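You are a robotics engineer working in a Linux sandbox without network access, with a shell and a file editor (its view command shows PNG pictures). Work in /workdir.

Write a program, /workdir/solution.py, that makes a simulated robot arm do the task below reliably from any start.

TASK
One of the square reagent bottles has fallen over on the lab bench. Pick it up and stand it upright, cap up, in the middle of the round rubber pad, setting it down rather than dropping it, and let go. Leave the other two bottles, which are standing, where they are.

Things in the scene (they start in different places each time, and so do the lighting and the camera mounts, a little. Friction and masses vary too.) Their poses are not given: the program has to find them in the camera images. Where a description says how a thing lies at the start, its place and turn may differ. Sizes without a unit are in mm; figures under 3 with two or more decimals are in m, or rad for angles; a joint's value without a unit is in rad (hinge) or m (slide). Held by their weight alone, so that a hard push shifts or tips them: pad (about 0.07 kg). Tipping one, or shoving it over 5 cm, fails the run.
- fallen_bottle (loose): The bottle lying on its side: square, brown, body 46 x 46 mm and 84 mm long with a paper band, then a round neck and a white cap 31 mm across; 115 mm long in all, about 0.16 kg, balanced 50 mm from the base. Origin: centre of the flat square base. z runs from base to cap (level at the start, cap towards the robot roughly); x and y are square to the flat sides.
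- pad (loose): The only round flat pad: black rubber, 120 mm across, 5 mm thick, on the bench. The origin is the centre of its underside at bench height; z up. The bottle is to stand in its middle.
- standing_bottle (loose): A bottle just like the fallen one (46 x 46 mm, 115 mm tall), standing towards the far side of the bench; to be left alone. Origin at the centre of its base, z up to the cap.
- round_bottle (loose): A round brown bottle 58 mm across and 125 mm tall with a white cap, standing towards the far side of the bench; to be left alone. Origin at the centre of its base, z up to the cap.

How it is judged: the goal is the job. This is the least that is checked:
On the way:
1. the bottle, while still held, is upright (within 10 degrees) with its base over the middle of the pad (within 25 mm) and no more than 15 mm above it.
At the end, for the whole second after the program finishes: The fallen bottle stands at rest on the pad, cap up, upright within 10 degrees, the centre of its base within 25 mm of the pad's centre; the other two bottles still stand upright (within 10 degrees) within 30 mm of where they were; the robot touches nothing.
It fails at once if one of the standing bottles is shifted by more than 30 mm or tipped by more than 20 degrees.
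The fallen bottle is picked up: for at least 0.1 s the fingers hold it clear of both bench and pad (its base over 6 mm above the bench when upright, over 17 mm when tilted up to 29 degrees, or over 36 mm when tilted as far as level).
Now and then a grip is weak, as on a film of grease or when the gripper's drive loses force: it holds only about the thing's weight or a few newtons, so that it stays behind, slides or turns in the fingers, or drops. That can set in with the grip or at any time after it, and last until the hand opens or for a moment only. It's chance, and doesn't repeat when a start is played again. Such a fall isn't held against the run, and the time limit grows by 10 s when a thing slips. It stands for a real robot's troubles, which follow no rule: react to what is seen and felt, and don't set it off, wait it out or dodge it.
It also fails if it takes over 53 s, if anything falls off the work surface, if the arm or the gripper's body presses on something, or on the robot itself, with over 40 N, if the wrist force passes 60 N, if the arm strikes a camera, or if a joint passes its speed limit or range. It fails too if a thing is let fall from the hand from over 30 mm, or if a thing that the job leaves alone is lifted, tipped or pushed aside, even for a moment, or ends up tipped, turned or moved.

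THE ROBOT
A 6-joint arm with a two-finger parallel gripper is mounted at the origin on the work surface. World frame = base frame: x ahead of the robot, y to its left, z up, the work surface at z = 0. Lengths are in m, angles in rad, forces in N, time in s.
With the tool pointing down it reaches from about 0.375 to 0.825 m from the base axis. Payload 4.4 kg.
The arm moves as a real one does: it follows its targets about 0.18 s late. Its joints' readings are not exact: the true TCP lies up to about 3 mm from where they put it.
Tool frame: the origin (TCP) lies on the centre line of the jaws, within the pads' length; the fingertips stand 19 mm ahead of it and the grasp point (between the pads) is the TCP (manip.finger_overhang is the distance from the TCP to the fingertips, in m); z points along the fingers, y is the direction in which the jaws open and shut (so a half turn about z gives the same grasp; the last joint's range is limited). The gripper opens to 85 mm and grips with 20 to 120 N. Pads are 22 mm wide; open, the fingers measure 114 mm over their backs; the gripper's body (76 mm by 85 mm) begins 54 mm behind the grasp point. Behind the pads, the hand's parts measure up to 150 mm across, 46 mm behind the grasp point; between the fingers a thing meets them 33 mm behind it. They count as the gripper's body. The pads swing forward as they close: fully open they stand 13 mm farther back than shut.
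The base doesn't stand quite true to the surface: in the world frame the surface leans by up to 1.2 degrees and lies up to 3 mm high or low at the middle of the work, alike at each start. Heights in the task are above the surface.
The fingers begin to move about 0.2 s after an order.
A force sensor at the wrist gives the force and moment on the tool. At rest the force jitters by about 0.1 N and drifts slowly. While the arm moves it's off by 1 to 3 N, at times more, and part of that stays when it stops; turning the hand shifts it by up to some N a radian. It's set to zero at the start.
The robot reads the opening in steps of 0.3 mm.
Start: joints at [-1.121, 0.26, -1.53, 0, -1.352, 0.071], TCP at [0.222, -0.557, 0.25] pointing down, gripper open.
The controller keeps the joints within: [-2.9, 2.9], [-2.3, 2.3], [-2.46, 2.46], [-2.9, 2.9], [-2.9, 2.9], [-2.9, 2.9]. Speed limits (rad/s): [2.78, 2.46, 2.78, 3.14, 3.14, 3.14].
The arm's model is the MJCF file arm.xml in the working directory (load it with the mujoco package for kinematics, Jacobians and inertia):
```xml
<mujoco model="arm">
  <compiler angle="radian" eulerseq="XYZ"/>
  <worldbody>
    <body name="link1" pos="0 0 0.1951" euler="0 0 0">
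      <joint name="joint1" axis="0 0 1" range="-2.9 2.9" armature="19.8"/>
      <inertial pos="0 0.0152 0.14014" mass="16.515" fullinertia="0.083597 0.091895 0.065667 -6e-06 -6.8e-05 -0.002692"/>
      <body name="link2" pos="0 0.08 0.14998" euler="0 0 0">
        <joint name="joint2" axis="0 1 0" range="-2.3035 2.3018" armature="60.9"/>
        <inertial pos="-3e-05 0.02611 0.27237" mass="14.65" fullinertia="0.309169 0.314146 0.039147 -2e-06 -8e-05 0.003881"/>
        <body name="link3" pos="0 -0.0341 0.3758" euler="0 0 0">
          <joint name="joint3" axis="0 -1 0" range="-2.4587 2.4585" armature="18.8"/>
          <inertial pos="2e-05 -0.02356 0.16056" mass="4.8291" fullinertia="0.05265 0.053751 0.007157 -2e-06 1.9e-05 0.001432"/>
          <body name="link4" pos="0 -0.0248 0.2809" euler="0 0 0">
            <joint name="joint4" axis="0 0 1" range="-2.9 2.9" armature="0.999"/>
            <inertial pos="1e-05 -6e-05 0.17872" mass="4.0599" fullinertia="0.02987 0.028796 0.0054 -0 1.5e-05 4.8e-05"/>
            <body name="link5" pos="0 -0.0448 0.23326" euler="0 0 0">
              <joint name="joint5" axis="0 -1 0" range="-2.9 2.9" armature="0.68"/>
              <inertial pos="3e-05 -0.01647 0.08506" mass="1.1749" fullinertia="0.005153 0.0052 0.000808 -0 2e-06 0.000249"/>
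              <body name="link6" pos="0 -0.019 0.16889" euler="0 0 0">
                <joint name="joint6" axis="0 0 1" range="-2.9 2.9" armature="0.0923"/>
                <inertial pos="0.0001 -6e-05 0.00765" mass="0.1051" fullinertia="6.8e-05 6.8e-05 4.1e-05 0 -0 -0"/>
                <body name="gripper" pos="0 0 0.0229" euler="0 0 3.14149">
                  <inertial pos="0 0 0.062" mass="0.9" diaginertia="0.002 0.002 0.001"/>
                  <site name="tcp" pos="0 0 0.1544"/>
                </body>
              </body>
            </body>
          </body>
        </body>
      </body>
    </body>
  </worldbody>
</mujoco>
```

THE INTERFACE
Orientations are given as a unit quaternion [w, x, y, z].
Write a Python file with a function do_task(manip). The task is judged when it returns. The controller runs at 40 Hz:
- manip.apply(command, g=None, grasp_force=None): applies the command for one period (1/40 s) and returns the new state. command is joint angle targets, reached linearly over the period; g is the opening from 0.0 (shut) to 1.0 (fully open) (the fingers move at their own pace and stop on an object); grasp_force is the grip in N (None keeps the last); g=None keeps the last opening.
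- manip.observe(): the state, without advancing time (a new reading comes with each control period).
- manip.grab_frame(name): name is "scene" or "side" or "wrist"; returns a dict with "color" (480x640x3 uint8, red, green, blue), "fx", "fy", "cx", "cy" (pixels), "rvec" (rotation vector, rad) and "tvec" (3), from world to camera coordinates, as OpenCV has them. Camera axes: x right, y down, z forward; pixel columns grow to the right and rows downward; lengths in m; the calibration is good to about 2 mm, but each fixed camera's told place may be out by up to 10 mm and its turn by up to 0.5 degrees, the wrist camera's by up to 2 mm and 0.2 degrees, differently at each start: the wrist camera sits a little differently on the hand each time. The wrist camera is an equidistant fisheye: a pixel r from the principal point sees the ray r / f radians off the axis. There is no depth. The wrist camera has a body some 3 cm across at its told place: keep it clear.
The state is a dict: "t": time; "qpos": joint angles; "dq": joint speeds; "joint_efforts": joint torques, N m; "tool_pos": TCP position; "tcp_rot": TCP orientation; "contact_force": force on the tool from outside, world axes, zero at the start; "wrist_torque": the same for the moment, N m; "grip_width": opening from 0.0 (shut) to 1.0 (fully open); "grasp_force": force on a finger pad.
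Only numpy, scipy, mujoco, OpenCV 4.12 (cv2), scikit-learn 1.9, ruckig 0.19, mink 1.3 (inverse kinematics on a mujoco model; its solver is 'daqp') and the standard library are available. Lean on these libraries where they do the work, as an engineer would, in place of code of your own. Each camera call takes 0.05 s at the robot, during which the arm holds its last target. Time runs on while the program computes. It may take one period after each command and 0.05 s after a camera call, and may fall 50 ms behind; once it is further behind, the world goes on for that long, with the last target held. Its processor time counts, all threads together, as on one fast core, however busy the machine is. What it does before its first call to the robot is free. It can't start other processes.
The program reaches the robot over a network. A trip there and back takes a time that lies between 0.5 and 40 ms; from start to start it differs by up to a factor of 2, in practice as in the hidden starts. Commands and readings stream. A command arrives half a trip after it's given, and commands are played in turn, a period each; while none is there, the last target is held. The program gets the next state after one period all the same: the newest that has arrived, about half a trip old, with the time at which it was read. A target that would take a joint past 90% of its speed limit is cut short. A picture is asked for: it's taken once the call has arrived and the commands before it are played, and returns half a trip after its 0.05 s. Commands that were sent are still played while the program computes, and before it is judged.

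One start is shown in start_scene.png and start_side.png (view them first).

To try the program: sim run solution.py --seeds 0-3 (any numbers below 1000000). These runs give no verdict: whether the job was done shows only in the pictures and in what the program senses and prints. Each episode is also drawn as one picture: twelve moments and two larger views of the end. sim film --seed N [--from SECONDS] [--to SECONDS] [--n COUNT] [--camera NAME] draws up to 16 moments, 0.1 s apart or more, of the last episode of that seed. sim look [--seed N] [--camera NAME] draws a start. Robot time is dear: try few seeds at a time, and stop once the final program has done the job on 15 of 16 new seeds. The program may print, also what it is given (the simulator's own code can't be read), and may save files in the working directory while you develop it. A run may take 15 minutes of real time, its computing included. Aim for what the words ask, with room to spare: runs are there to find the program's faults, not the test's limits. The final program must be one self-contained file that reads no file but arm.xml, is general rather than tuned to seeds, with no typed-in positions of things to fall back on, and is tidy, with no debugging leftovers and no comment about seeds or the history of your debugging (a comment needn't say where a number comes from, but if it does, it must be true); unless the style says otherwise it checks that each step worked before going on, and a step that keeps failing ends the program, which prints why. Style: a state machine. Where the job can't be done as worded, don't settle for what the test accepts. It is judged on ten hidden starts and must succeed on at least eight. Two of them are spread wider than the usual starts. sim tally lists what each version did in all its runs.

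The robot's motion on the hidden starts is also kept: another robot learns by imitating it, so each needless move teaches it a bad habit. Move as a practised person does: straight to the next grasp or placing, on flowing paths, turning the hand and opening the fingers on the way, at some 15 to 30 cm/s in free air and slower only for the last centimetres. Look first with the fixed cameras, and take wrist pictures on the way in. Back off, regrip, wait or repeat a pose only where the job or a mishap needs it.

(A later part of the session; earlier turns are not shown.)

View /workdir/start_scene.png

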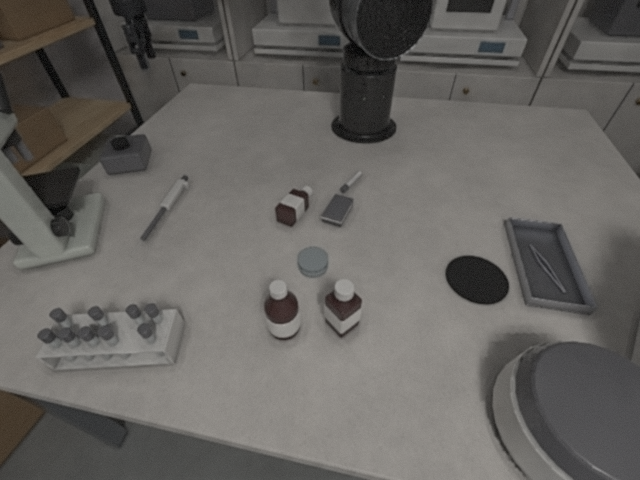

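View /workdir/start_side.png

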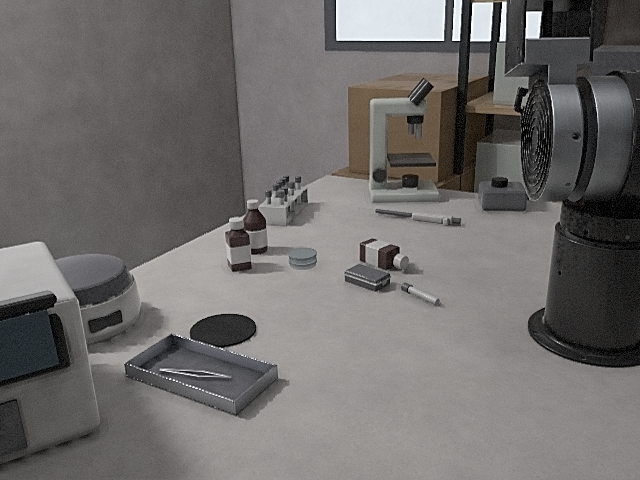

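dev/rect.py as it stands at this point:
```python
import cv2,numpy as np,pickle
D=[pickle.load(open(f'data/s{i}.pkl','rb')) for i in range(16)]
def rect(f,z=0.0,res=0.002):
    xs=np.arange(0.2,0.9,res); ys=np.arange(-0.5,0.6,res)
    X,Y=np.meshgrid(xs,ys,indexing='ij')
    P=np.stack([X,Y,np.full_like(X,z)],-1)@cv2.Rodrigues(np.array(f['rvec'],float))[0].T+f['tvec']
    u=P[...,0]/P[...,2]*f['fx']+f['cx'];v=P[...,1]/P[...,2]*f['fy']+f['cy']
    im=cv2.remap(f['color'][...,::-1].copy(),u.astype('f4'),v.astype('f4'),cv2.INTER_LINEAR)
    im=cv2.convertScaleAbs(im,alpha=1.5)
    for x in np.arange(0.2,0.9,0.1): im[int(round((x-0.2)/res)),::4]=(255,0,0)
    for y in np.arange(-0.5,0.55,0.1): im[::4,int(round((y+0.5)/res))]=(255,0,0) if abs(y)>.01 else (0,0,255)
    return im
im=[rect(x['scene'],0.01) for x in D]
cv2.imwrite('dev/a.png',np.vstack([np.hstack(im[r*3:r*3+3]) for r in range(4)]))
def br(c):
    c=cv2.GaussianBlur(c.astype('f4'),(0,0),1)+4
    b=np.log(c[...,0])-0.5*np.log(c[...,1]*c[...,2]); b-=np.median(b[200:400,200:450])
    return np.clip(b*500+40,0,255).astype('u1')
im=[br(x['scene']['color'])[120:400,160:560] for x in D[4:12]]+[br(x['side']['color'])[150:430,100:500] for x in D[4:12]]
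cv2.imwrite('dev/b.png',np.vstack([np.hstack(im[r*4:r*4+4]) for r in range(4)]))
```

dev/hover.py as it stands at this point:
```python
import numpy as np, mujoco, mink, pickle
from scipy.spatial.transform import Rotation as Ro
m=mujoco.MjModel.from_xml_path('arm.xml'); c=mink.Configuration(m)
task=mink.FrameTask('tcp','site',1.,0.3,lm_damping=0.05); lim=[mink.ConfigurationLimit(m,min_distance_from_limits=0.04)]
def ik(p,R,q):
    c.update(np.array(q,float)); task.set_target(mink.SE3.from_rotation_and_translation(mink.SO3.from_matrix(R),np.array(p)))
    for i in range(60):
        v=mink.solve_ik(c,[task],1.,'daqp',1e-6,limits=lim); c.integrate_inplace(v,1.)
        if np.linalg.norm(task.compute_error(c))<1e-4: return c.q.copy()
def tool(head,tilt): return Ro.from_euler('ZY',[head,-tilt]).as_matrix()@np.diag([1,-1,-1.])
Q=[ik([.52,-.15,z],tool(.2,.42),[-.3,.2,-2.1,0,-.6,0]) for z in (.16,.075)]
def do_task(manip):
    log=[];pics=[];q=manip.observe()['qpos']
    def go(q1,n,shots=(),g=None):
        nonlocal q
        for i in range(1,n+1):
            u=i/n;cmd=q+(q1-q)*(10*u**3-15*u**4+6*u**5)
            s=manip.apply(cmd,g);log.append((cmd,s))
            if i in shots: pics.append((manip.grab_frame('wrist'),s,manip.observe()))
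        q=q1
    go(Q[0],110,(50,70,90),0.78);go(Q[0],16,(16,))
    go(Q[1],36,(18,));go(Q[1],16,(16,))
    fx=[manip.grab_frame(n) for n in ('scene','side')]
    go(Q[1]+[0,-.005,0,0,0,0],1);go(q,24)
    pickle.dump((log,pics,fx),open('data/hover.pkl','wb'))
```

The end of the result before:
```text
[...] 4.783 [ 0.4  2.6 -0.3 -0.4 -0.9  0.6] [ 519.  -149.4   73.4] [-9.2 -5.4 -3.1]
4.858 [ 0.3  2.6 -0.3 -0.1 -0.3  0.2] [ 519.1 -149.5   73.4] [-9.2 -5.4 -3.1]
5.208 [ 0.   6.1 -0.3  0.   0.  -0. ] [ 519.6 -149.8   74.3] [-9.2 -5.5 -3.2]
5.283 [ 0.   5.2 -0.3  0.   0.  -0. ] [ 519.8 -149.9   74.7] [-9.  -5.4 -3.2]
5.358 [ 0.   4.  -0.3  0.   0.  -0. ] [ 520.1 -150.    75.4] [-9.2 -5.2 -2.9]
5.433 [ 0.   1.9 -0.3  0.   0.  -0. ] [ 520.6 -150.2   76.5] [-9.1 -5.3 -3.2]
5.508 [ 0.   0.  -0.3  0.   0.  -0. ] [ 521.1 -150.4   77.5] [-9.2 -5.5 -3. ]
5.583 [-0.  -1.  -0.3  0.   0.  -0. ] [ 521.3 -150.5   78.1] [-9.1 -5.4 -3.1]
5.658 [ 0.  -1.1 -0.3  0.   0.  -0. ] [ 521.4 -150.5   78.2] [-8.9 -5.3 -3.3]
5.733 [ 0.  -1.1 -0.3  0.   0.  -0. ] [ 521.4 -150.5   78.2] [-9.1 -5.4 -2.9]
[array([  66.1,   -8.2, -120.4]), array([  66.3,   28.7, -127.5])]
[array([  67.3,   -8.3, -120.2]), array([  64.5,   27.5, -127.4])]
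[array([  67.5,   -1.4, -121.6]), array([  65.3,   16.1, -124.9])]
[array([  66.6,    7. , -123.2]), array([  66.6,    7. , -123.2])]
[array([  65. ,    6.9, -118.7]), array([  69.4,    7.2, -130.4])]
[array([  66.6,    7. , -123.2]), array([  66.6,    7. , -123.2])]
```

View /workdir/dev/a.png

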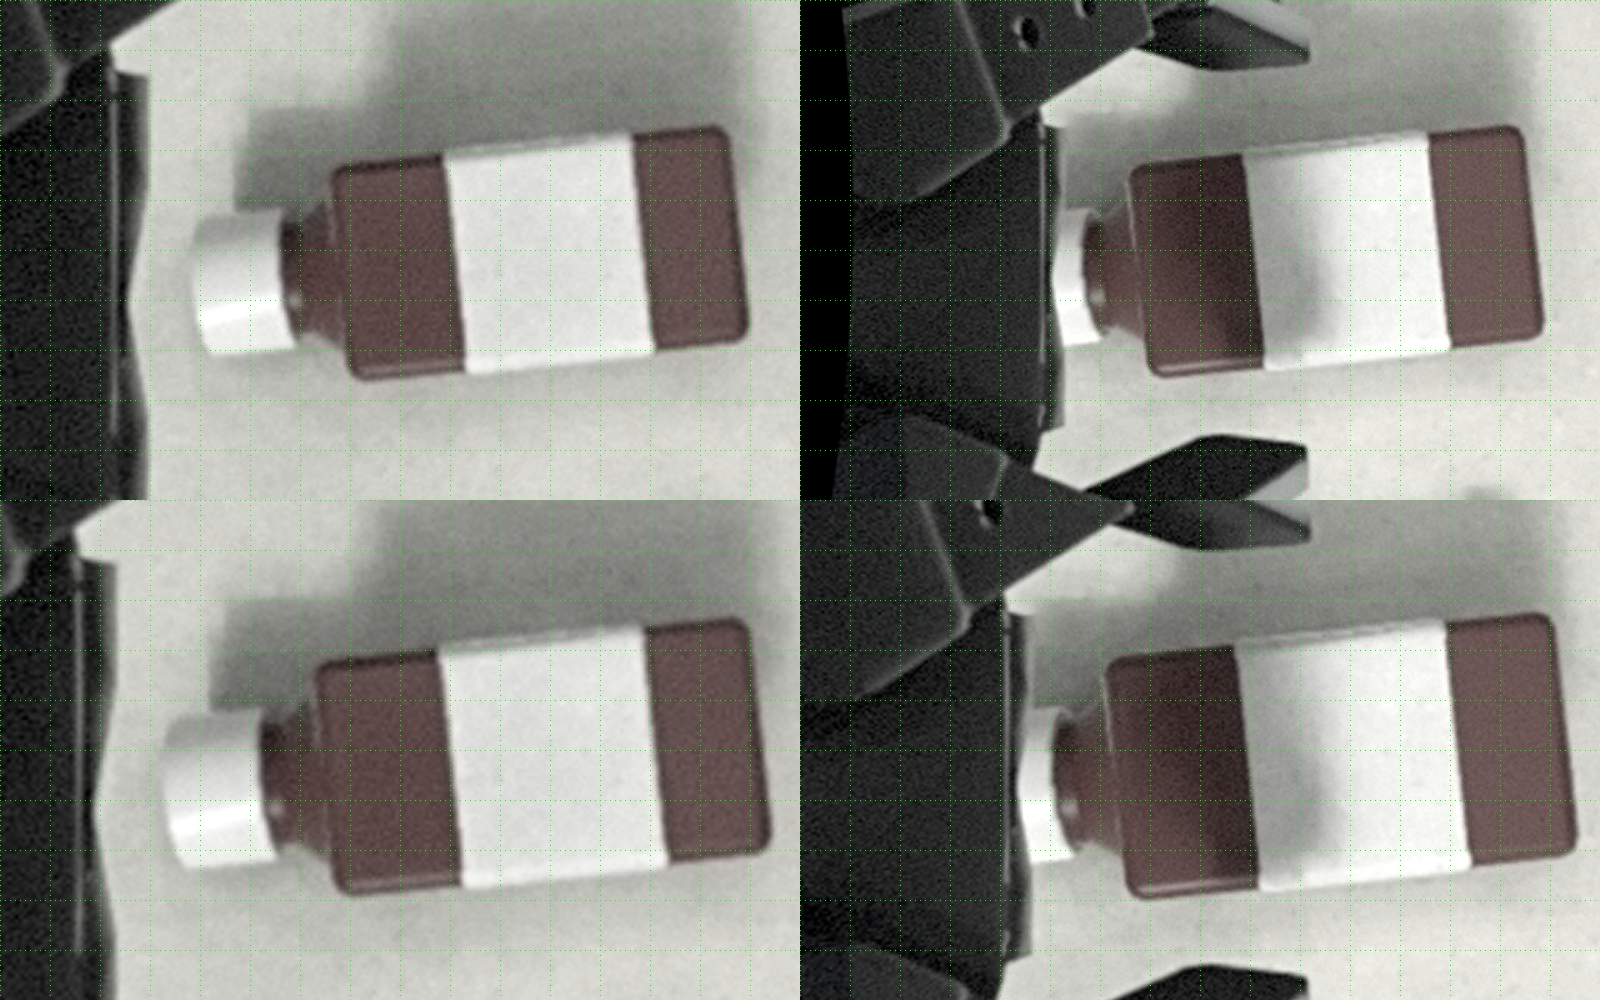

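```bash
cd /workdir; cat > dev/head.py <<'E'
"""Stand the fallen reagent bottle upright in the middle of the rubber pad.

The bottle is gripped across its flats with the hand leaning towards the cap, so that a quarter
turn on the way leaves it upright with the hand still clear of the bench. The fixed cameras give
the layout; wrist pictures taken on the way in correct the grasp and the placing and show how the
bottle sits in the fingers. The last millimetres of the placing are felt with the wrist sensor.

Poses are 4x4 matrices; lengths are in m, angles in rad, forces in N.
"""
import itertools
from collections import Counter, namedtuple

import cv2
import mink
import mujoco
import numpy as np
import ruckig
from scipy.spatial.transform import Rotation

cv2.setNumThreads(1)

# The bottle, along its axis from the base, and the pad.
HALF_WIDTH = 0.023
EDGE_RADIUS = 0.003
BAND = (0.020, 0.059)
SHOULDER = 0.082
CAP = (0.100, 0.115)
CAP_RADIUS = 0.0155
BODY_MIDDLE = SHOULDER / 2
PAD_RADIUS = 0.060
PAD_THICKNESS = 0.005
STANDING_RADIUS = 0.033     # a cylinder that holds either of the standing bottles
STANDING_HEIGHT = 0.125

UP = np.array([0.0, 0.0, 1.0])


# ------------------------------------------------------------------------------------ geometry

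def pose(rotation=np.eye(3), position=(0.0, 0.0, 0.0)):
    T = np.eye(4)
    T[:3, :3] = rotation
    T[:3, 3] = position
    return T


def turn(axes, angles):
    return Rotation.from_euler(axes, angles).as_matrix()


def transform(T, points):
    return np.asarray(points) @ T[:3, :3].T + T[:3, 3]


def shifted(T, offset):
    return pose(T[:3, :3], T[:3, 3] + offset)


def unit(v):
    return v / (np.linalg.norm(v, axis=-1, keepdims=True) + 1e-12)


def grid(*axes):
    return np.stack(np.meshgrid(*axes, indexing="ij"), -1).reshape(-1, len(axes))


def tilt_of(bottle):
    return np.arccos(np.clip(bottle[2, 2], -1, 1))


def middle_of(bottle):
    return transform(bottle, BODY_MIDDLE * UP)


def bottle_at(rotation, middle):
    return pose(rotation, middle - BODY_MIDDLE * rotation[:, 2])


def angle_between(A, B):
    return Rotation.from_matrix(A[:3, :3].T @ B[:3, :3]).magnitude()


E
cat > dev/vis.py <<'E'
# -------------------------------------------------------------------------------------- vision

FACES = np.array([[1.0, 0, 0], [0, 1, 0], [-1, 0, 0], [0, -1, 0]])
Fit = namedtuple("Fit", "pose support count shifts")


class View:
    """One calibrated picture, with the maps that the searches and the edge fits read."""

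    def __init__(self, frame, hand=None):
        """hand is the tool's pose for a picture from the wrist camera, and None otherwise."""
        self.hand = hand
        self.rotation = Rotation.from_rotvec(np.ravel(frame["rvec"])).as_matrix()
        self.centre = -self.rotation.T @ np.ravel(frame["tvec"])
        self.focal = np.array([frame["fx"], frame["fy"]])
        self.principal = np.array([frame["cx"], frame["cy"]])
        self.slack = 0.007 if hand is None else 0.0005     # doubt about the camera's place

        colour = frame["color"].astype(np.float32)
        self.light = cv2.log(cv2.GaussianBlur(colour[..., 1], (5, 5), 0.8) + 8)
        red, green, blue = cv2.split(cv2.log(cv2.GaussianBlur(colour, (5, 5), 1.2) + 12))
        red, yellow = red - green, green - blue
        coarse = np.s_[::8, ::8]
        bright = self.light[coarse] >= np.median(self.light[coarse])
        shade = self.light - np.median(self.light[coarse][bright])
        red -= np.median(red[coarse][bright])
        yellow -= np.median(yellow[coarse][bright])
        red -= 0.7 * np.maximum(yellow, 0)                  # wood and cardboard are yellower
        black = np.clip((-shade - 0.8) / 0.3, 0, 1)
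        self.brown = np.clip((red - 0.012 - 0.04 * black) / 0.04, 0, 1) * np.clip(-shade / 0.2, 0, 1)
        # For (+) or against (-) brown glass. Black says nothing: it may be the arm in front.
        self.evidence = self.brown - (1 - self.brown) * (1 - 0.8 * black)

    def project(self, points):
        local = (points - self.centre) @ self.rotation.T
        if self.hand is None:
            scale = 1 / np.maximum(local[..., 2], 1e-3)
        else:
            radius = np.hypot(local[..., 0], local[..., 1]) + 1e-9
            scale = np.arctan2(radius, local[..., 2]) / radius
        return local[..., :2] * scale[..., None] * self.focal + self.principal

    def contains(self, pixels, border=0):
        size = np.array(self.light.shape[::-1])
        return ((pixels >= border) & (pixels <= size - 1 - border)).all(-1)

    def read(self, image, pixels, outside=0.0):
        """The nearest values of a map at any array of pixels."""
        height, width = image.shape
        u, v = np.moveaxis(np.rint(pixels).astype(int), -1, 0)
        inside = (u >= 0) & (u < width) & (v >= 0) & (v < height)
        return np.where(inside, image[v.clip(0, height - 1), u.clip(0, width - 1)], outside)

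    def behind_hand(self, points):
        """Which points the gripper may hide from the wrist camera."""
        if self.hand is None:
            return np.zeros(len(points), bool)
        to_tool = np.linalg.inv(self.hand)
        eye = transform(to_tool, self.centre)
        rays = transform(to_tool, points) - eye
        return rays[:, 2] * eye[0] < -rays[:, 0] * (0.035 - eye[2])

    def silhouette(self, bottle, grow=1.0):
        """The pixels that a bottle covers."""
        corners = grid([-grow * HALF_WIDTH, 0, grow * HALF_WIDTH], [-grow * HALF_WIDTH, 0, grow * HALF_WIDTH],
                       np.linspace(BODY_MIDDLE - grow * BODY_MIDDLE, CAP[1], 4))
        hull = cv2.convexHull(np.rint(self.project(transform(bottle, corners))).astype(np.int32))
        return cv2.fillConvexPoly(np.zeros(self.light.shape, np.uint8), hull, 1) > 0


def bottle_patches():
    """Patches of the bottle's surface: centres, normals scaled by area, and whether brown."""
    patches = []
    for normal in FACES:
        across = np.cross(UP, normal)
        for low, high, brown in ((0, BAND[0], True), (*BAND, False), (BAND[1], SHOULDER, True)):
            for u, v in grid([-0.6, 0.6], [0.25, 0.75]):
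                centre = HALF_WIDTH * (normal + u * across) + (low + v * (high - low)) * UP
                patches.append((centre, normal * HALF_WIDTH * (high - low) / 2, brown))
        patches.append((0.012 * normal + (SHOULDER + CAP[0]) / 2 * UP, normal * 0.026 * (CAP[0] - SHOULDER), True))
        patches.append((CAP_RADIUS * normal + np.mean(CAP) * UP, normal * 2 * CAP_RADIUS * np.ptp(CAP), False))
    for u, v in grid([-0.65, 0.65], [-0.65, 0.65]) * HALF_WIDTH:
        patches.append(([u, v, 0], -UP * HALF_WIDTH ** 2, True))
        patches.append(([1.2 * u, 1.2 * v, SHOULDER], UP * 0.6 * HALF_WIDTH ** 2, True))
    patches.append((CAP[1] * UP, UP * np.pi * CAP_RADIUS ** 2, False))
    return [np.array(column) for column in zip(*patches)]


def bottle_edges():
    """Points on the rounded edges of the brown parts (with their two faces) and on the band's rims."""
    inner = HALF_WIDTH - EDGE_RADIUS
    rounded, rims = [], []
    for normal in FACES:
        across = np.cross(UP, normal)
        for z in np.r_[np.linspace(0.005, BAND[0] - 0.003, 4), np.linspace(BAND[1] + 0.003, SHOULDER - 0.005, 4)]:
            rounded.append((inner * (normal + across) + z * UP, normal, across))
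        for u in np.linspace(-0.85, 0.85, 8) * inner:
            rounded.append((inner * normal + u * across + EDGE_RADIUS * UP, normal, -UP))
            if abs(u) > 0.7 * inner:                        # the neck lies behind the rest
                rounded.append((inner * normal + u * across + (SHOULDER - EDGE_RADIUS) * UP, normal, UP))
            rims.append((HALF_WIDTH * normal + u * across + BAND[0] * UP, normal, UP))
            rims.append((HALF_WIDTH * normal + u * across + BAND[1] * UP, normal, -UP))
    return np.array(rounded).transpose(1, 0, 2), np.array(rims).transpose(1, 0, 2)


PATCHES = bottle_patches()
ROUNDED_EDGES, BAND_RIMS = bottle_edges()


def bottle_outline(view, bottle):
    """Where a view shows brown against something lighter: points, tangents, outward directions."""
    R = bottle[:3, :3]
    points, first, second = transform(bottle, ROUNDED_EDGES[0]), *(ROUNDED_EDGES[1:] @ R.T)
    tangents = np.cross(first, second)
    out = unit(np.cross(tangents, points - view.centre))
    out *= np.sign((out * (first + second)).sum(1))[:, None]
    seen = np.minimum((out * first).sum(1), (out * second).sum(1)) > 0
    rims, faces, rim_out = transform(bottle, BAND_RIMS[0]), *(BAND_RIMS[1:] @ R.T)
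    facing = (faces * unit(view.centre - rims)).sum(1) > 0.3
    return (np.r_[(points + EDGE_RADIUS * out)[seen], rims[facing]],
            np.r_[tangents[seen], np.cross(faces, rim_out)[facing]],
            np.r_[out[seen], rim_out[facing]])


def ring(count):
    angles = np.arange(count) * 2 * np.pi / count
    return np.c_[np.cos(angles), np.sin(angles), np.zeros(count)]


def pad_outline(view, pad):
    """The pad's outline: its lower rim on the near side and its upper rim on the far side."""
    out = ring(72) @ pad[:3, :3].T
    points = pad[:3, 3] + PAD_RADIUS * out
    points[((points - view.centre) * out).sum(1) > 0, 2] += PAD_THICKNESS
    seen = ~view.behind_hand(points)
    return points[seen], np.cross(pad[:3, 2], out)[seen], out[seen]


def measure_edges(view, outline, reach, brown):
    """Look across a predicted outline, up to reach away, for the step from dark to light.

    Returns, for each point in view: the point, the normal of its plane of sight, how far off that
    plane the step lies, the size of a pixel there, and whether a step was found.
    """
    points, tangents, out = outline
    normals = unit(np.cross(tangents, points - view.centre))
    normals *= np.sign((normals * out).sum(1))[:, None]
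    pixels = view.project(points)
    keep = view.contains(pixels, 4)
    points, tangents, normals, pixels = points[keep], tangents[keep], normals[keep], pixels[keep]
    if not len(points):
        return points, normals, np.zeros(0), np.zeros(0), np.zeros(0, bool)
    along = unit(view.project(points + 1e-3 * tangents) - pixels)
    across = np.c_[-along[:, 1], along[:, 0]]
    gain = ((view.project(points + 1e-3 * normals) - pixels) * across).sum(1) / 1e-3
    across *= np.sign(gain)[:, None]
    gain = np.abs(gain)

    half = int(np.clip(reach * np.median(gain), 3, 45))
    steps = np.arange(-half - 3, half + 4)
    lines = (pixels[:, None] + steps[:, None] * across[:, None]).astype(np.float32)
    light, glass = (cv2.remap(image, lines, None, cv2.INTER_LINEAR, borderMode=cv2.BORDER_REPLICATE)
                    for image in (view.light, view.brown))
    level = np.exp(light)
    rise = level[:, 4:-2] - level[:, 2:-4]
    contrast = light[:, 6:] - light[:, :-6]
    inside = glass[:, :-6] - 0.7 * glass[:, 6:] if brown else 1 - np.maximum(glass[:, :-6], glass[:, 6:])
    valid = (contrast > 0.15) & (inside > 0.25)
    rows = np.arange(len(points))
    best = np.argmax(valid * rise * (1 - 0.4 * (steps[3:-3] / half) ** 2), 1).clip(1, 2 * half - 1)
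    before, peak, after = (rise[rows, best + k] for k in (-1, 0, 1))
    found = valid[rows, best] & (peak >= before) & (peak >= after)
    offset = best - half + 0.5 * (after - before) / np.maximum(2 * peak - before - after, 1e-3)
    return points, normals, np.where(found, offset / gain, 0), 1 / gain, found


def fit_outline(views, outline, guess, doubt, reach, pivot, brown):
    """Fit a pose to the edges in some views, letting each camera's place give a little.

    doubt is the guess's standard deviation along and about the world's axes, at the point pivot.
    """
    prior = 1 / np.r_[doubt, np.repeat([view.slack for view in views], 3)] ** 2
    x = np.zeros(len(prior))
    anchor = transform(guess, pivot)

    def moved(step):
        R = Rotation.from_rotvec(step[3:6]).as_matrix() @ guess[:3, :3]
        return pose(R, anchor + step[:3] - R @ pivot)

    for span in reach * np.array([1, 0.6, 0.3, 0.15]):
        rows, gaps, sizes, count = [], [], [], 0
        for k, view in enumerate(views):
            own = slice(6 + 3 * k, 9 + 3 * k)
            T = shifted(moved(x), -x[own])
            points, normals, gap, size, found = measure_edges(view, outline(view, T), span, brown)
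            J = np.zeros((len(points), len(x)))
            J[:, :3], J[:, own] = normals, -normals
            J[:, 3:6] = np.cross(points - transform(T, pivot), normals)
            rows.append(J[found])
            gaps.append(gap[found])
            sizes.append(size[found])
            count += len(points)
        J, gap, size = np.vstack(rows), np.concatenate(gaps), np.concatenate(sizes)
        step, error = np.zeros(len(x)), gap
        for scale in (1, 0.5, 0.25, 0.12):
            weight = 1 / (1 + (error / np.maximum(size, scale * span)) ** 2) ** 2 / (1.5 * size) ** 2
            step = np.linalg.solve(J.T * weight @ J + np.diag(prior), J.T @ (weight * gap) - prior * x)
            error = gap - J @ step
        x += step
    agreeing = int((np.abs(error) < np.maximum(1.5 * size, 0.0007)).sum())
    return Fit(moved(x), agreeing / max(count, 1), agreeing, x[6:].reshape(-1, 3))


def fit_bottle(views, guess, doubt, reach):
    return fit_outline(views, bottle_outline, guess, doubt, reach, BODY_MIDDLE * UP, True)


def fit_pad(views, centre, reach):
    return fit_outline(views, pad_outline, pose(position=centre), [0.02, 0.02, 0.005, 0.01, 0.01, 0.01],
                       reach, np.zeros(3), False)


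def match_bottle(views, rotations, middles):
    """Try every rotation at every place. Returns the best pose and how well it explains the views."""
    centres, areas, brown = PATCHES
    offsets = np.einsum("rij,pj->rpi", rotations, centres - BODY_MIDDLE * UP)
    areas = np.einsum("rij,pj->rpi", rotations, areas)
    score = np.zeros((len(middles), len(rotations)))
    for view in views:
        weight = np.maximum(np.einsum("rpi,mi->mrp", areas, unit(view.centre - middles)), 0)
        seen = weight > 0
        evidence = np.zeros(weight.shape)
        evidence[seen] = view.read(view.evidence, view.project((middles[:, None, None] + offsets)[seen]))
        score += (weight * np.where(brown, evidence, -np.maximum(evidence, 0))).sum(-1)
    m, r = np.unravel_index(np.argmax(score), score.shape)
    return bottle_at(rotations[r], middles[m]), score[m, r] / len(views) / (2 * HALF_WIDTH) ** 2


def bench_grid(step, height):
    """Places on the bench in front of the robot."""
    places = grid(np.arange(0.2, 0.92, step), np.arange(-0.55, 0.55, step), [height])
    return places[np.hypot(places[:, 0], places[:, 1]) > 0.28]


def search_bottle(views, rotations, height):
    """The best match on the whole bench, with the body's middle at a given height."""
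    places = bench_grid(0.008, height)
    brownness = np.zeros(len(places))
    for view in views:
        window = int(0.07 * view.focal[0] / np.median(np.linalg.norm(places - view.centre, axis=1)))
        brownness += np.sqrt(view.read(cv2.blur(np.maximum(view.evidence, 0), (window, window)),
                                       view.project(places)).clip(0))
    return match_bottle(views, rotations, places[np.argsort(-brownness)[:150]])


def lying(headings):
    """Rotations of a bottle on its side with its cap towards the given headings."""
    return turn("ZY", [(heading, np.pi / 2) for heading in headings])


UPRIGHT = turn("Z", np.radians([0, 22.5, 45, 67.5]))


def find_pad(views):
    """The place that both fixed cameras see as a dark disc of the pad's size, refined on its rim."""
    places = bench_grid(0.012, PAD_THICKNESS)
    score = np.zeros(len(places))
    for view in views:
        inner, outer = (view.read(view.light, view.project(places[:, None] + radius * ring(12)), np.nan)
                        for radius in (0.65 * PAD_RADIUS, 1.35 * PAD_RADIUS))
        score += np.nan_to_num(outer - inner).clip(-0.5, 0.5).mean(1) - np.nan_to_num(inner.std(1), nan=1)
    return fit_pad(views, places[np.argmax(score)] * [1, 1, 0], 0.025)


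def discount(views, bottle):
    """Take a standing bottle out of the evidence for further searches."""
    for view in views:
        view.evidence[view.silhouette(bottle, grow=1.4)] = -0.1


class Clutter:
    """An upper bound on the height of whatever stands on the bench, from the fixed cameras."""

    STEP = 0.01
    XS, YS = np.arange(0.1, 1.0, STEP), np.arange(-0.8, 0.8, STEP)

    def __init__(self, views, ignored):
        masks = [self.not_bench(view) & ~view.silhouette(ignored, grow=1.3) for view in views]
        cells = grid(self.XS, self.YS, [0.0])
        heights = np.zeros(len(cells))
        solid = np.arange(len(cells))
        for z in np.arange(0.01, 0.3, 0.01):
            for view, mask in zip(views, masks):
                solid = solid[view.read(mask, view.project(cells[solid] + z * UP), view is not views[0])]
            heights[solid] = z
        self.heights = heights.reshape(len(self.XS), len(self.YS))

    @staticmethod
    def not_bench(view):
        """Everything outside the largest smooth region of a picture."""
        smooth = cv2.GaussianBlur(view.light, (0, 0), 1.2)
        slope = cv2.magnitude(cv2.Sobel(smooth, -1, 1, 0), cv2.Sobel(smooth, -1, 0, 1)) / 8
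        flat = cv2.morphologyEx((slope < 0.022).astype(np.uint8), cv2.MORPH_OPEN, np.ones((7, 7), np.uint8))
        labels = cv2.connectedComponents(flat, connectivity=4)[1]
        under = view.read(labels, view.project(bench_grid(0.03, 0.0)), 0)
        bench = (labels == np.bincount(under[under > 0], minlength=1).argmax()).astype(np.uint8)
        return cv2.dilate(bench, np.ones((5, 5), np.uint8)) == 0

    def height_at(self, points):
        i = np.rint((points[..., 0] - self.XS[0]) / self.STEP).astype(int).clip(0, len(self.XS) - 1)
        j = np.rint((points[..., 1] - self.YS[0]) / self.STEP).astype(int).clip(0, len(self.YS) - 1)
        return self.heights[i, j]


E
cat > dev/t1.py <<'E'
import pickle,time,sys
exec(open('dev/head.py').read()+open('dev/vis.py').read())
np.set_printoptions(precision=3,suppress=True,linewidth=170)
def draw(img,v,T,o,col):
    for p in v.project(o(v,T)[0]): cv2.circle(img,tuple(np.rint(p*2+.5).astype(int)),1,col,-1)
ims=[];ev=[];hs=[]
for i in range(16):
    d=pickle.load(open(f'data/s{i}.pkl','rb'));t=time.process_time()
    V=[View(d[n]) for n in ('scene','side')];t1=time.process_time()
    ev.append(((V[0].evidence[120:400,160:560]+1)*127).astype('u1'))
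    pad=find_pad(V)
    for v,s in zip(V,pad.shifts): v.centre+=s; v.slack=0.003
    t2=time.process_time();st=[]
    for k in range(2):
        T,sc=search_bottle(V,UPRIGHT,BODY_MIDDLE);st.append((T,sc));discount(V,T)
    T,sc=search_bottle(V,lying(np.radians(np.arange(0,360,20))),HALF_WIDTH)
    su=search_bottle(V,UPRIGHT,BODY_MIDDLE)[1]
    f=fit_bottle(V,T,[.01,.01,.005,.02,.02,.3],.012);t3=time.process_time()
    c=Clutter(V,f.pose);t4=time.process_time();hs.append(cv2.applyColorMap(cv2.resize((c.heights*2000).clip(0,255).astype('u1'),None,fx=2.5,fy=2.5,interpolation=0),cv2.COLORMAP_JET))
    print(i,pad.pose[:3,3],round(pad.support,2),'st',*[(s[0][:2,3],float(round(s[1],2))) for s in st],'ly',round(sc,2),round(su,2),middle_of(f.pose),round(np.degrees(np.arctan2(-f.pose[1,2],-f.pose[0,2]))),round(f.support,2),np.diff([t,t1,t2,t3,t4]))
    row=[]
    for v,n,(a,b,c,e) in zip(V,('scene','side'),((170,370,190,520),(170,370,170,450))):
        im=cv2.resize(d[n]['color'][...,::-1],None,fx=2,fy=2)
        draw(im,v,f.pose,bottle_outline,(0,255,0));draw(im,v,pad.pose,pad_outline,(0,255,255))
        for s in st: draw(im,v,s[0],bottle_outline,(255,100,0))
        row.append(im[2*a:2*b,2*c:2*e])
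    ims.append(cv2.resize(np.hstack(row),None,fx=.75,fy=.75,interpolation=cv2.INTER_AREA))
cv2.imwrite('dev/a.png',np.vstack([np.hstack(ims[r*2:r*2+2]) for r in range(2,6)]))
cv2.imwrite('dev/b.png',np.vstack([np.hstack(ev[r*4:r*4+4]) for r in range(4)]))
cv2.imwrite('dev/c.png',np.vstack([np.hstack(hs[r*4:r*4+4]) for r in range(4)]))
E
OMP_NUM_THREADS=1 python dev/t1.py
```

View /workdir/dev/a.png

View /workdir/dev/b.png

View /workdir/dev/c.png

```text
0 [ 0.613  0.129 -0.003] 0.99 st (array([ 0.736, -0.07 ]), 0.41) (array([0.728, 0.066]), 0.35) ly 0.91 -0.67 [ 0.534 -0.142  0.018] 5 0.82 [0.055 0.052 0.111 0.027]
1 [ 0.644 -0.198 -0.007] 0.95 st (array([0.728, 0.098]), 0.61) (array([ 0.736, -0.086]), 0.38) ly 0.52 -0.37 [0.623 0.258 0.023] -18 0.78 [0.032 0.044 0.109 0.025]
2 [ 0.635  0.175 -0.002] 0.99 st (array([ 0.712, -0.102]), 0.64) (array([0.76 , 0.066]), 0.6) ly 0.81 -0.46 [ 0.54  -0.048  0.019] 168 0.7 [0.015 0.046 0.107 0.027]
3 [ 0.584 -0.122 -0.003] 1.0 st (array([0.752, 0.05 ]), 0.95) (array([ 0.768, -0.07 ]), 0.57) ly 1.43 -0.61 [0.431 0.262 0.023] -2 0.89 [0.017 0.049 0.114 0.025]
4 [ 0.543  0.184 -0.002] 0.96 st (array([0.696, 0.074]), 0.12) (array([ 0.76 , -0.062]), -0.33) ly 0.12 -0.97 [ 0.478 -0.136  0.019] 171 0.51 [0.021 0.046 0.106 0.027]
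5 [ 0.474 -0.25  -0.004] 1.0 st (array([0.752, 0.09 ]), 0.71) (array([ 0.744, -0.014]), 0.64) ly 1.04 -0.09 [0.624 0.227 0.025] -15 0.87 [0.016 0.049 0.116 0.038]
6 [0.675 0.252 0.001] 0.97 st (array([ 0.72 , -0.078]), 0.33) (array([0.696, 0.066]), 0.28) ly 0.25 -0.73 [ 0.547 -0.086  0.02 ] 157 0.6 [0.014 0.049 0.104 0.027]
7 [ 0.56  -0.064 -0.002] 0.92 st (array([0.76 , 0.026]), 0.79) (array([ 0.72, -0.07]), 0.52) ly 0.86 -0.82 [0.466 0.171 0.023] 34 0.88 [0.016 0.045 0.106 0.026]
8 [ 0.682  0.139 -0.002] 1.0 st (array([ 0.704, -0.094]), 0.28) (array([0.728, 0.026]), 0.06) ly 0.64 -0.8 [ 0.469 -0.091  0.02 ] 11 0.8 [0.02  0.045 0.139 0.026]
9 [0.386 0.154 0.002] 0.24 st (array([0.728, 0.09 ]), 0.12) (array([ 0.736, -0.022]), 0.07) ly 0.77 -0.39 [0.543 0.193 0.013] 41 0.9 [0.017 0.045 0.105 0.023]
10 [ 0.617  0.155 -0.002] 0.94 st (array([0.744, 0.122]), 0.36) (array([ 0.728, -0.022]), 0.2) ly 0.79 -0.78 [ 0.61  -0.274  0.017] 3 0.88 [0.024 0.046 0.105 0.029]
11 [ 0.666  0.178 -0.001] 1.0 st (array([0.712, 0.018]), 0.29) (array([ 0.696, -0.086]), -0.01) ly 0.81 -0.67 [ 0.503 -0.033  0.021] -2 0.84 [0.023 0.049 0.143 0.048]
12 [ 0.493 -0.149 -0.003] 1.0 st (array([0.776, 0.074]), 0.68) (array([ 0.736, -0.062]), 0.5) ly 0.82 -0.63 [0.546 0.229 0.022] -33 0.76 [0.031 0.062 0.147 0.046]
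13 [ 0.525 -0.237 -0.005] 1.0 st (array([ 0.72 , -0.062]), 0.75) (array([0.76 , 0.026]), 0.56) ly 0.97 -0.4 [0.612 0.238 0.022] -20 0.91 [0.02  0.07  0.144 0.023]
14 [ 0.518 -0.104 -0.003] 1.0 st (array([0.752, 0.122]), 0.57) (array([ 0.76 , -0.062]), 0.44) ly 0.69 -0.28 [0.631 0.092 0.023] 170 0.69 [0.016 0.045 0.108 0.027]
15 [ 0.497  0.253 -0.004] 0.99 st (array([0.712, 0.098]), 0.43) (array([ 0.752, -0.102]), 0.4) ly 0.7 -0.65 [ 0.535 -0.235  0.016] 7 0.88 [0.033 0.065 0.145 0.037]
```

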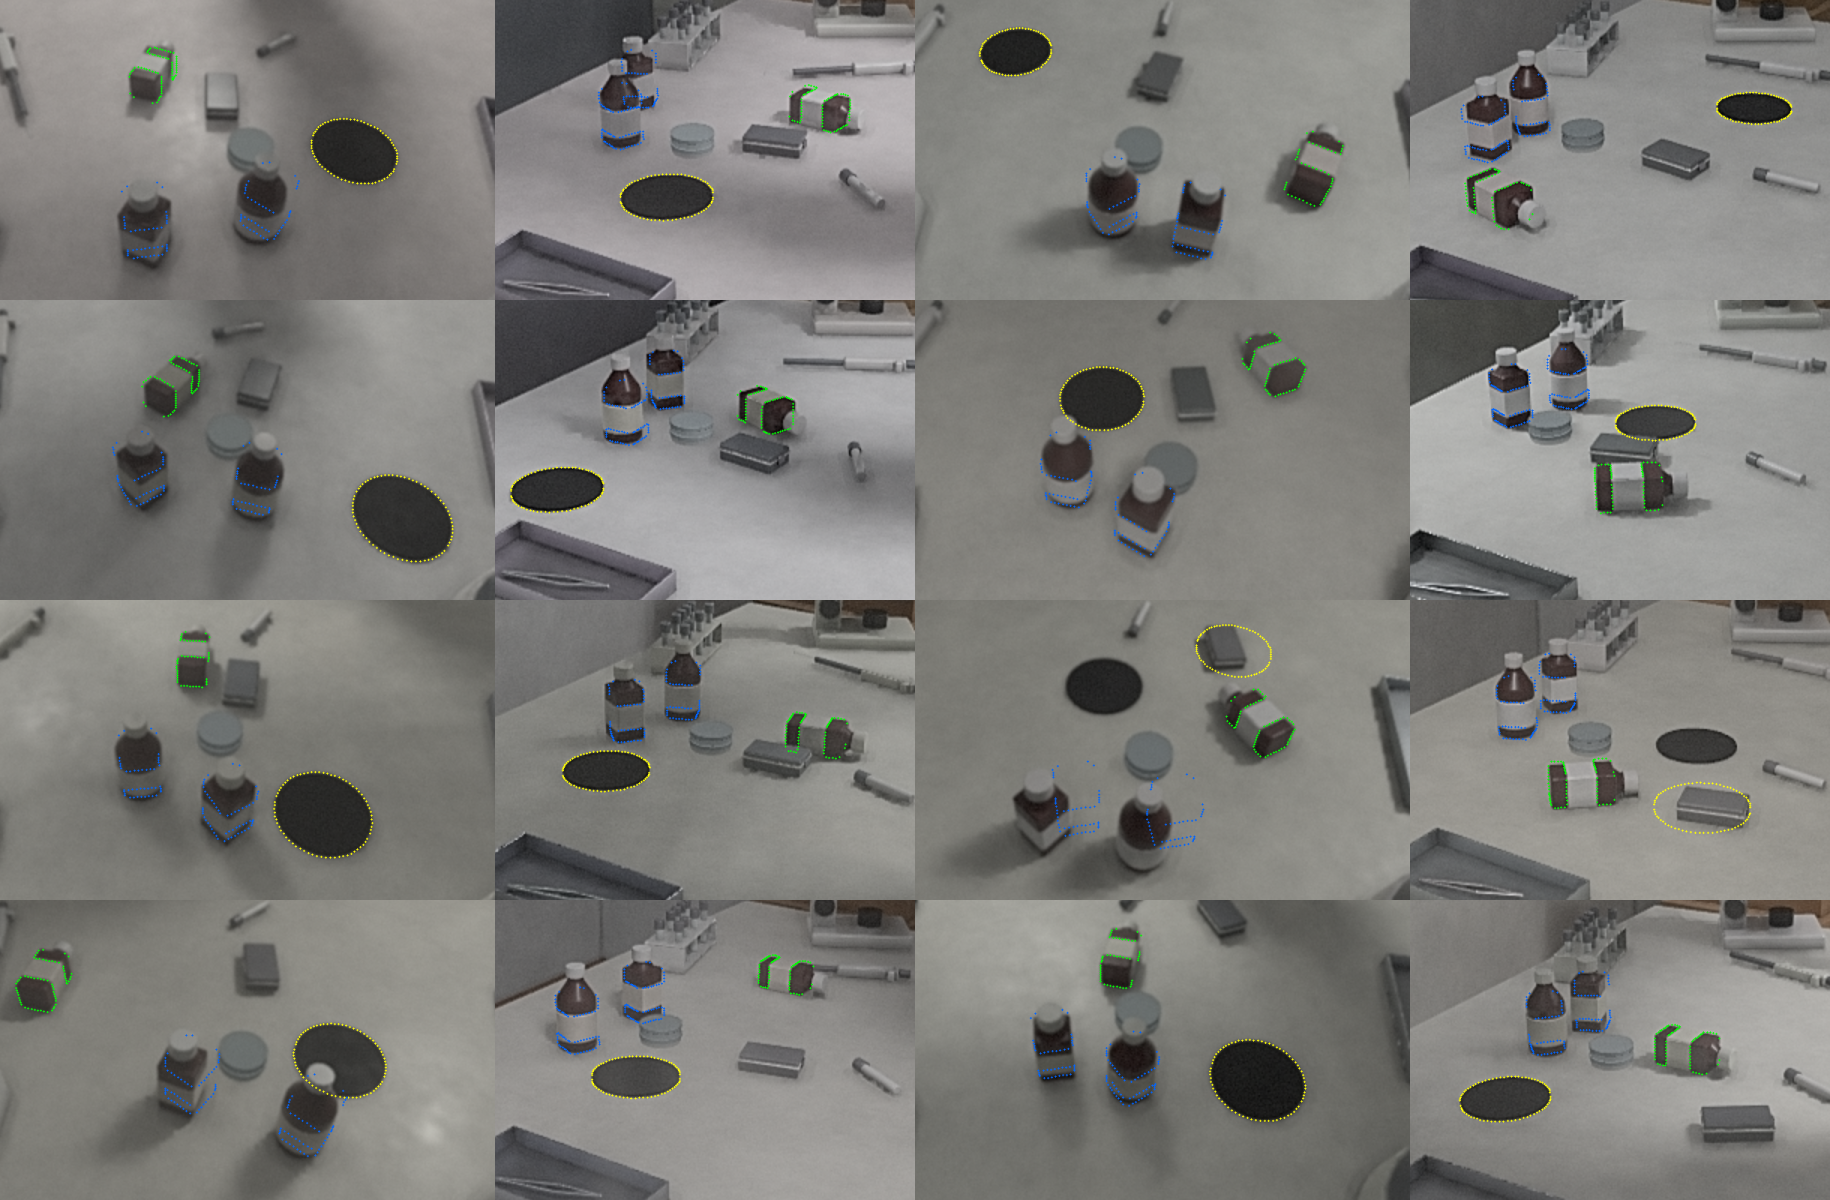

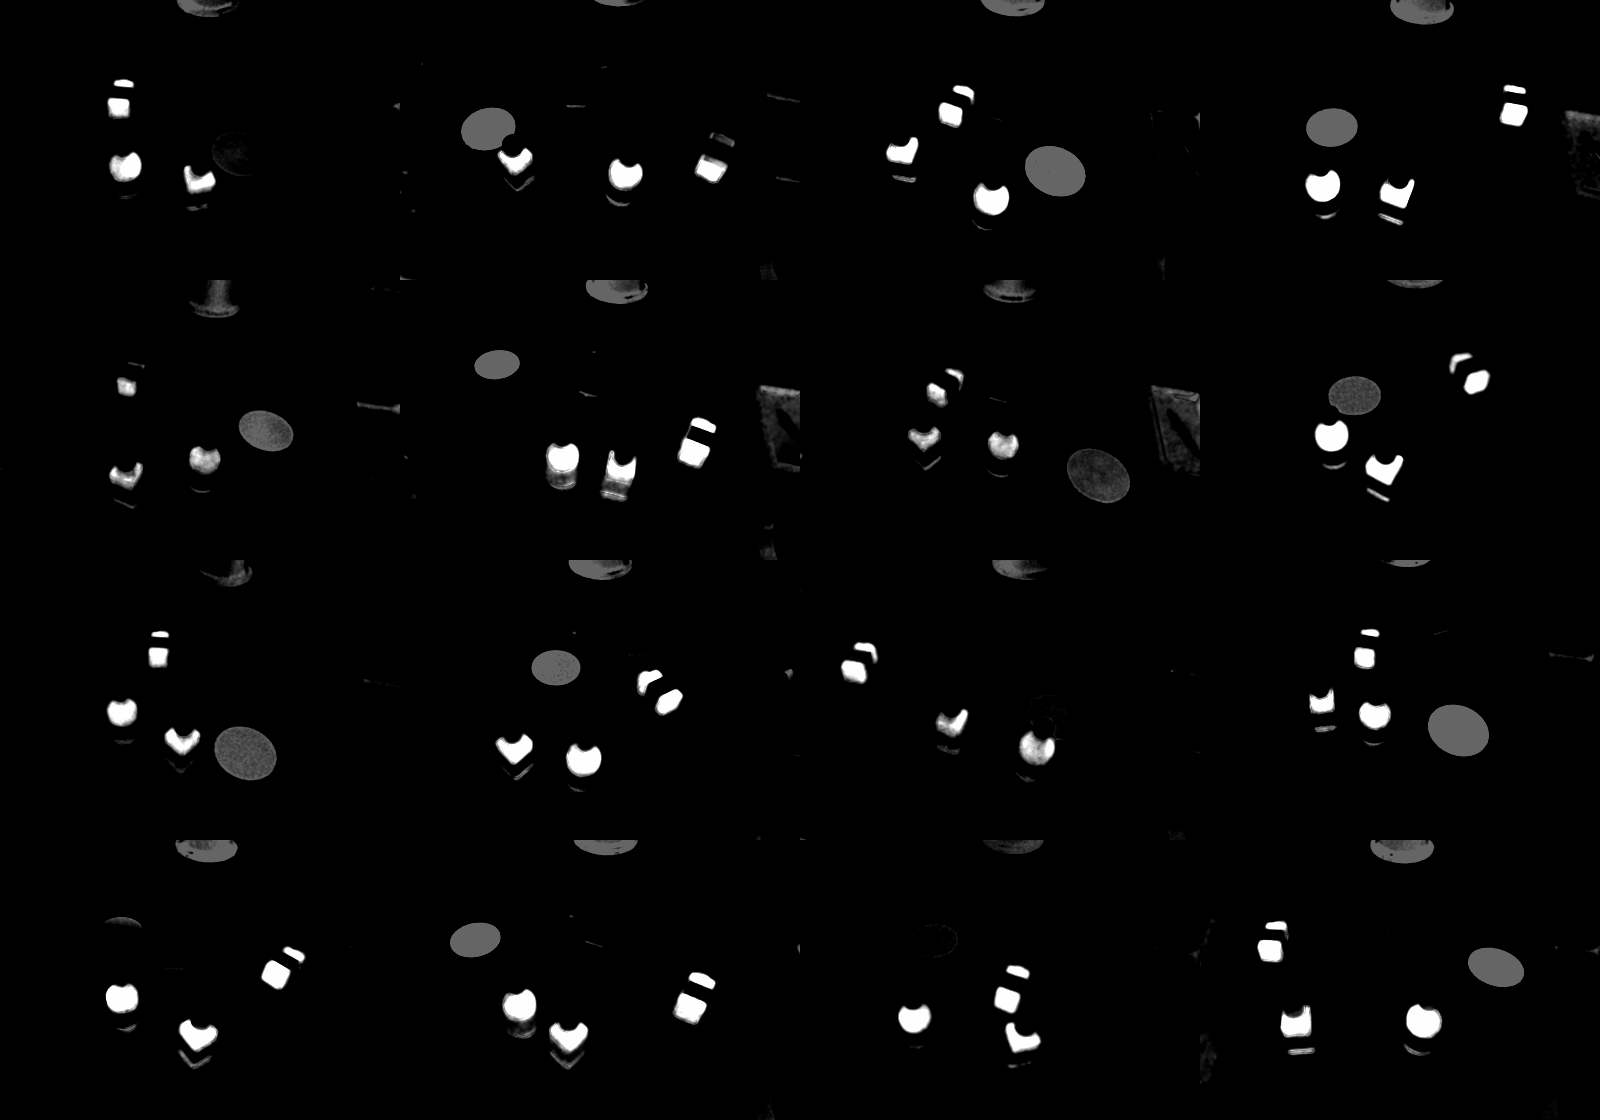

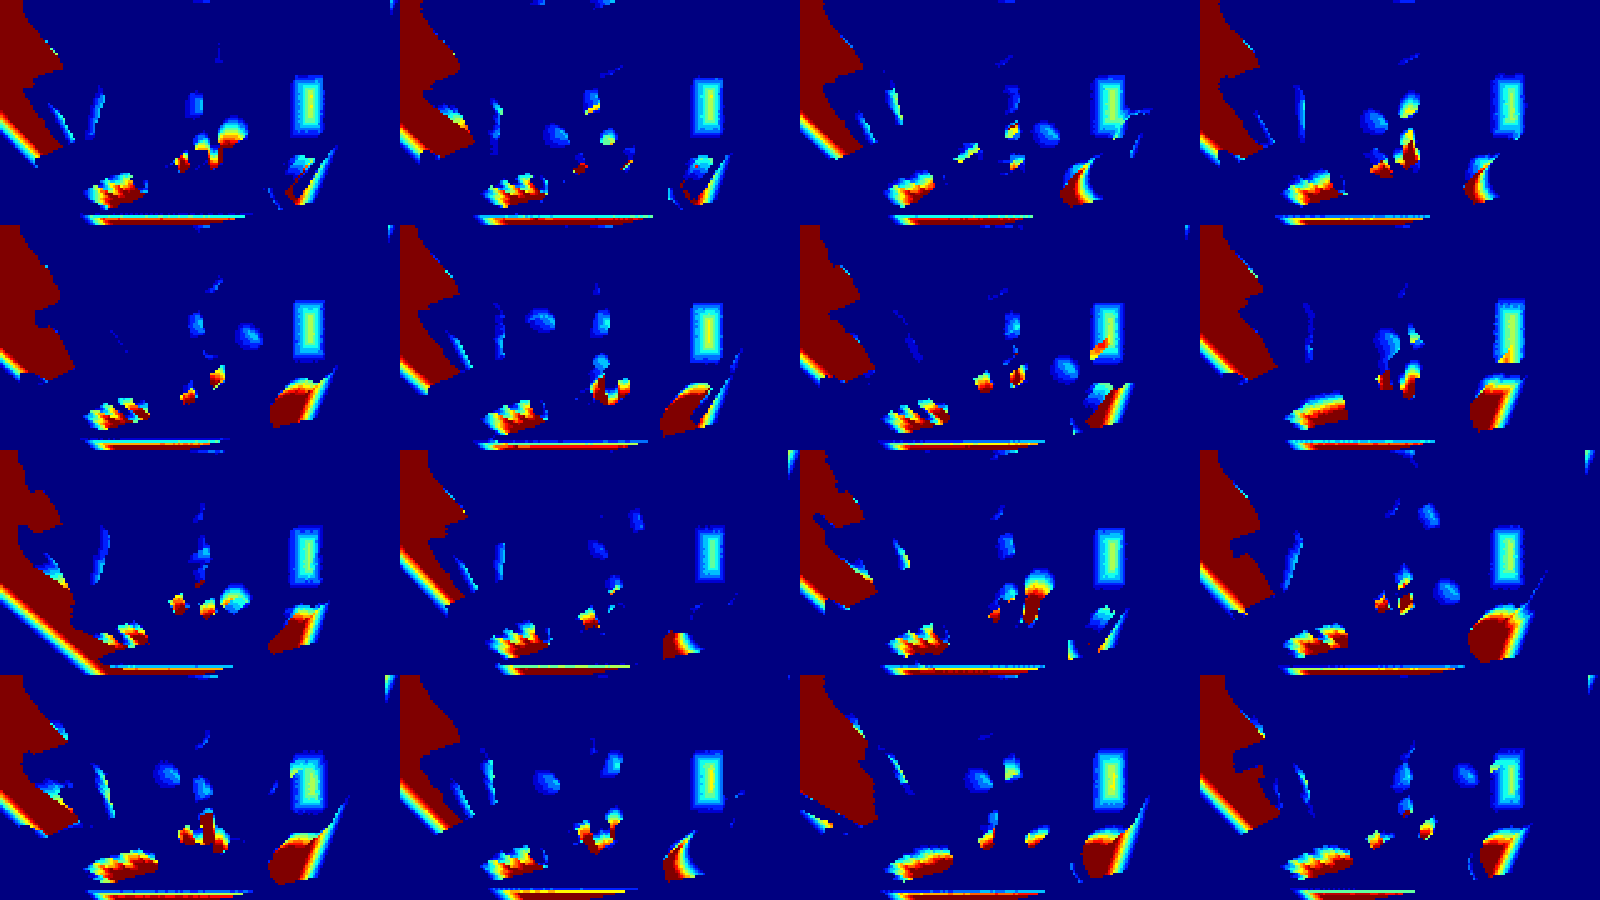

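```bash
cd /workdir; cat > dev/t2.py <<'E'
import pickle,time,sys
exec(open('dev/head.py').read()+open('dev/vis.py').read())
np.set_printoptions(precision=4,suppress=True,linewidth=170)
from scipy.optimize import least_squares
log,pics,fx=pickle.load(open('data/hover.pkl','rb'))
def hand(s): return pose(Rotation.from_quat(s['tcp_rot'],scalar_first=True).as_matrix(),s['tool_pos'])
V=[View(p[0],hand(p[1])) for p in pics]
T0=bottle_at(lying([np.pi+.09])[0],np.array([.534,-.142,.018]))
T=fit_bottle(V[3:],T0,[.01,.01,.005,.02,.02,.3],.012).pose
def res(x,show=False):
    global BAND,SHOULDER,ROUNDED_EDGES,BAND_RIMS,EDGE_RADIUS
    BAND=(x[0],x[1]);SHOULDER=x[2];EDGE_RADIUS=x[3];ROUNDED_EDGES,BAND_RIMS=bottle_edges()
    f=fit_bottle(V[1:],T,[.01,.01,.005,.02,.02,.3],.012)
    r=[]
    for v,s in zip(V[1:],f.shifts):
        TT=shifted(f.pose,-s);m=measure_edges(v,bottle_outline(v,TT),.003,True);r.append((m[2]/m[3])[m[4]])
    r=np.concatenate(r)
    if show: print(f)
    return np.mean(np.minimum(r**2,2))
from scipy.optimize import minimize
o=minimize(lambda x:res(x/1000),[20,59,82,3],method='Nelder-Mead',options=dict(initial_simplex=np.array([20,59,82,3])+np.r_[np.zeros((1,4)),np.eye(4)*1.5],maxfev=200));print(o.x,o.fun)
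res(o.x/1000,True)
for v in V:
    t=time.process_time();f=fit_bottle([v],T0,[.01,.01,.005,.02,.02,.3],.012);t=time.process_time()-t
    p=fit_pad([v],np.array([.613,.129,-.003]),.015)
    print(middle_of(f.pose),f.pose[:3,2],round(f.support,2),f.count,round(t,3),p.pose[:3,3],p.support,p.count)
E
OMP_NUM_THREADS=1 python dev/t2.py
```

```text
[20.6895 58.4143 83.3114  3.926 ] 0.1331718922256533
Fit(pose=array([[ 0.0129,  0.0945, -0.9954,  0.5791],
       [ 0.0076, -0.9955, -0.0944, -0.1415],
       [-0.9999, -0.0063, -0.0135,  0.0191],
       [ 0.    ,  0.    ,  0.    ,  1.    ]]), support=0.8455284552845529, count=208, shifts=array([[-0.0004, -0.0003, -0.0002],
       [-0.0001,  0.    , -0.    ],
       [ 0.    , -0.    ,  0.    ],
       [ 0.0001,  0.    ,  0.    ],
       [ 0.0004,  0.0003,  0.0001]]))
[ 0.5399 -0.144   0.0184] [-0.9952 -0.0981 -0.0027] 0.96 65 0.006 [ 0.613  0.129 -0.003] 0.0 0
[ 0.539  -0.144   0.0175] [-0.9954 -0.0962 -0.0021] 0.94 64 0.007 [ 0.6202  0.1284 -0.0029] 1.0 7
[ 0.5381 -0.1453  0.0188] [-0.9962 -0.0872 -0.0022] 0.6 31 0.006 [ 0.62    0.1261 -0.001 ] 0.9838709677419355 61
[ 0.5381 -0.1454  0.0181] [-0.9952 -0.0973 -0.0049] 0.9 38 0.009 [ 0.6199  0.1262 -0.0012] 1.0 72
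[ 0.538  -0.1454  0.0183] [-0.9953 -0.0967 -0.0043] 0.93 39 0.009 [ 0.6199  0.1264 -0.0014] 1.0 72
[ 0.5378 -0.1456  0.0182] [-0.9954 -0.095  -0.0099] 0.83 35 0.01 [ 0.6198  0.1269 -0.0018] 0.9534883720930233 41
```

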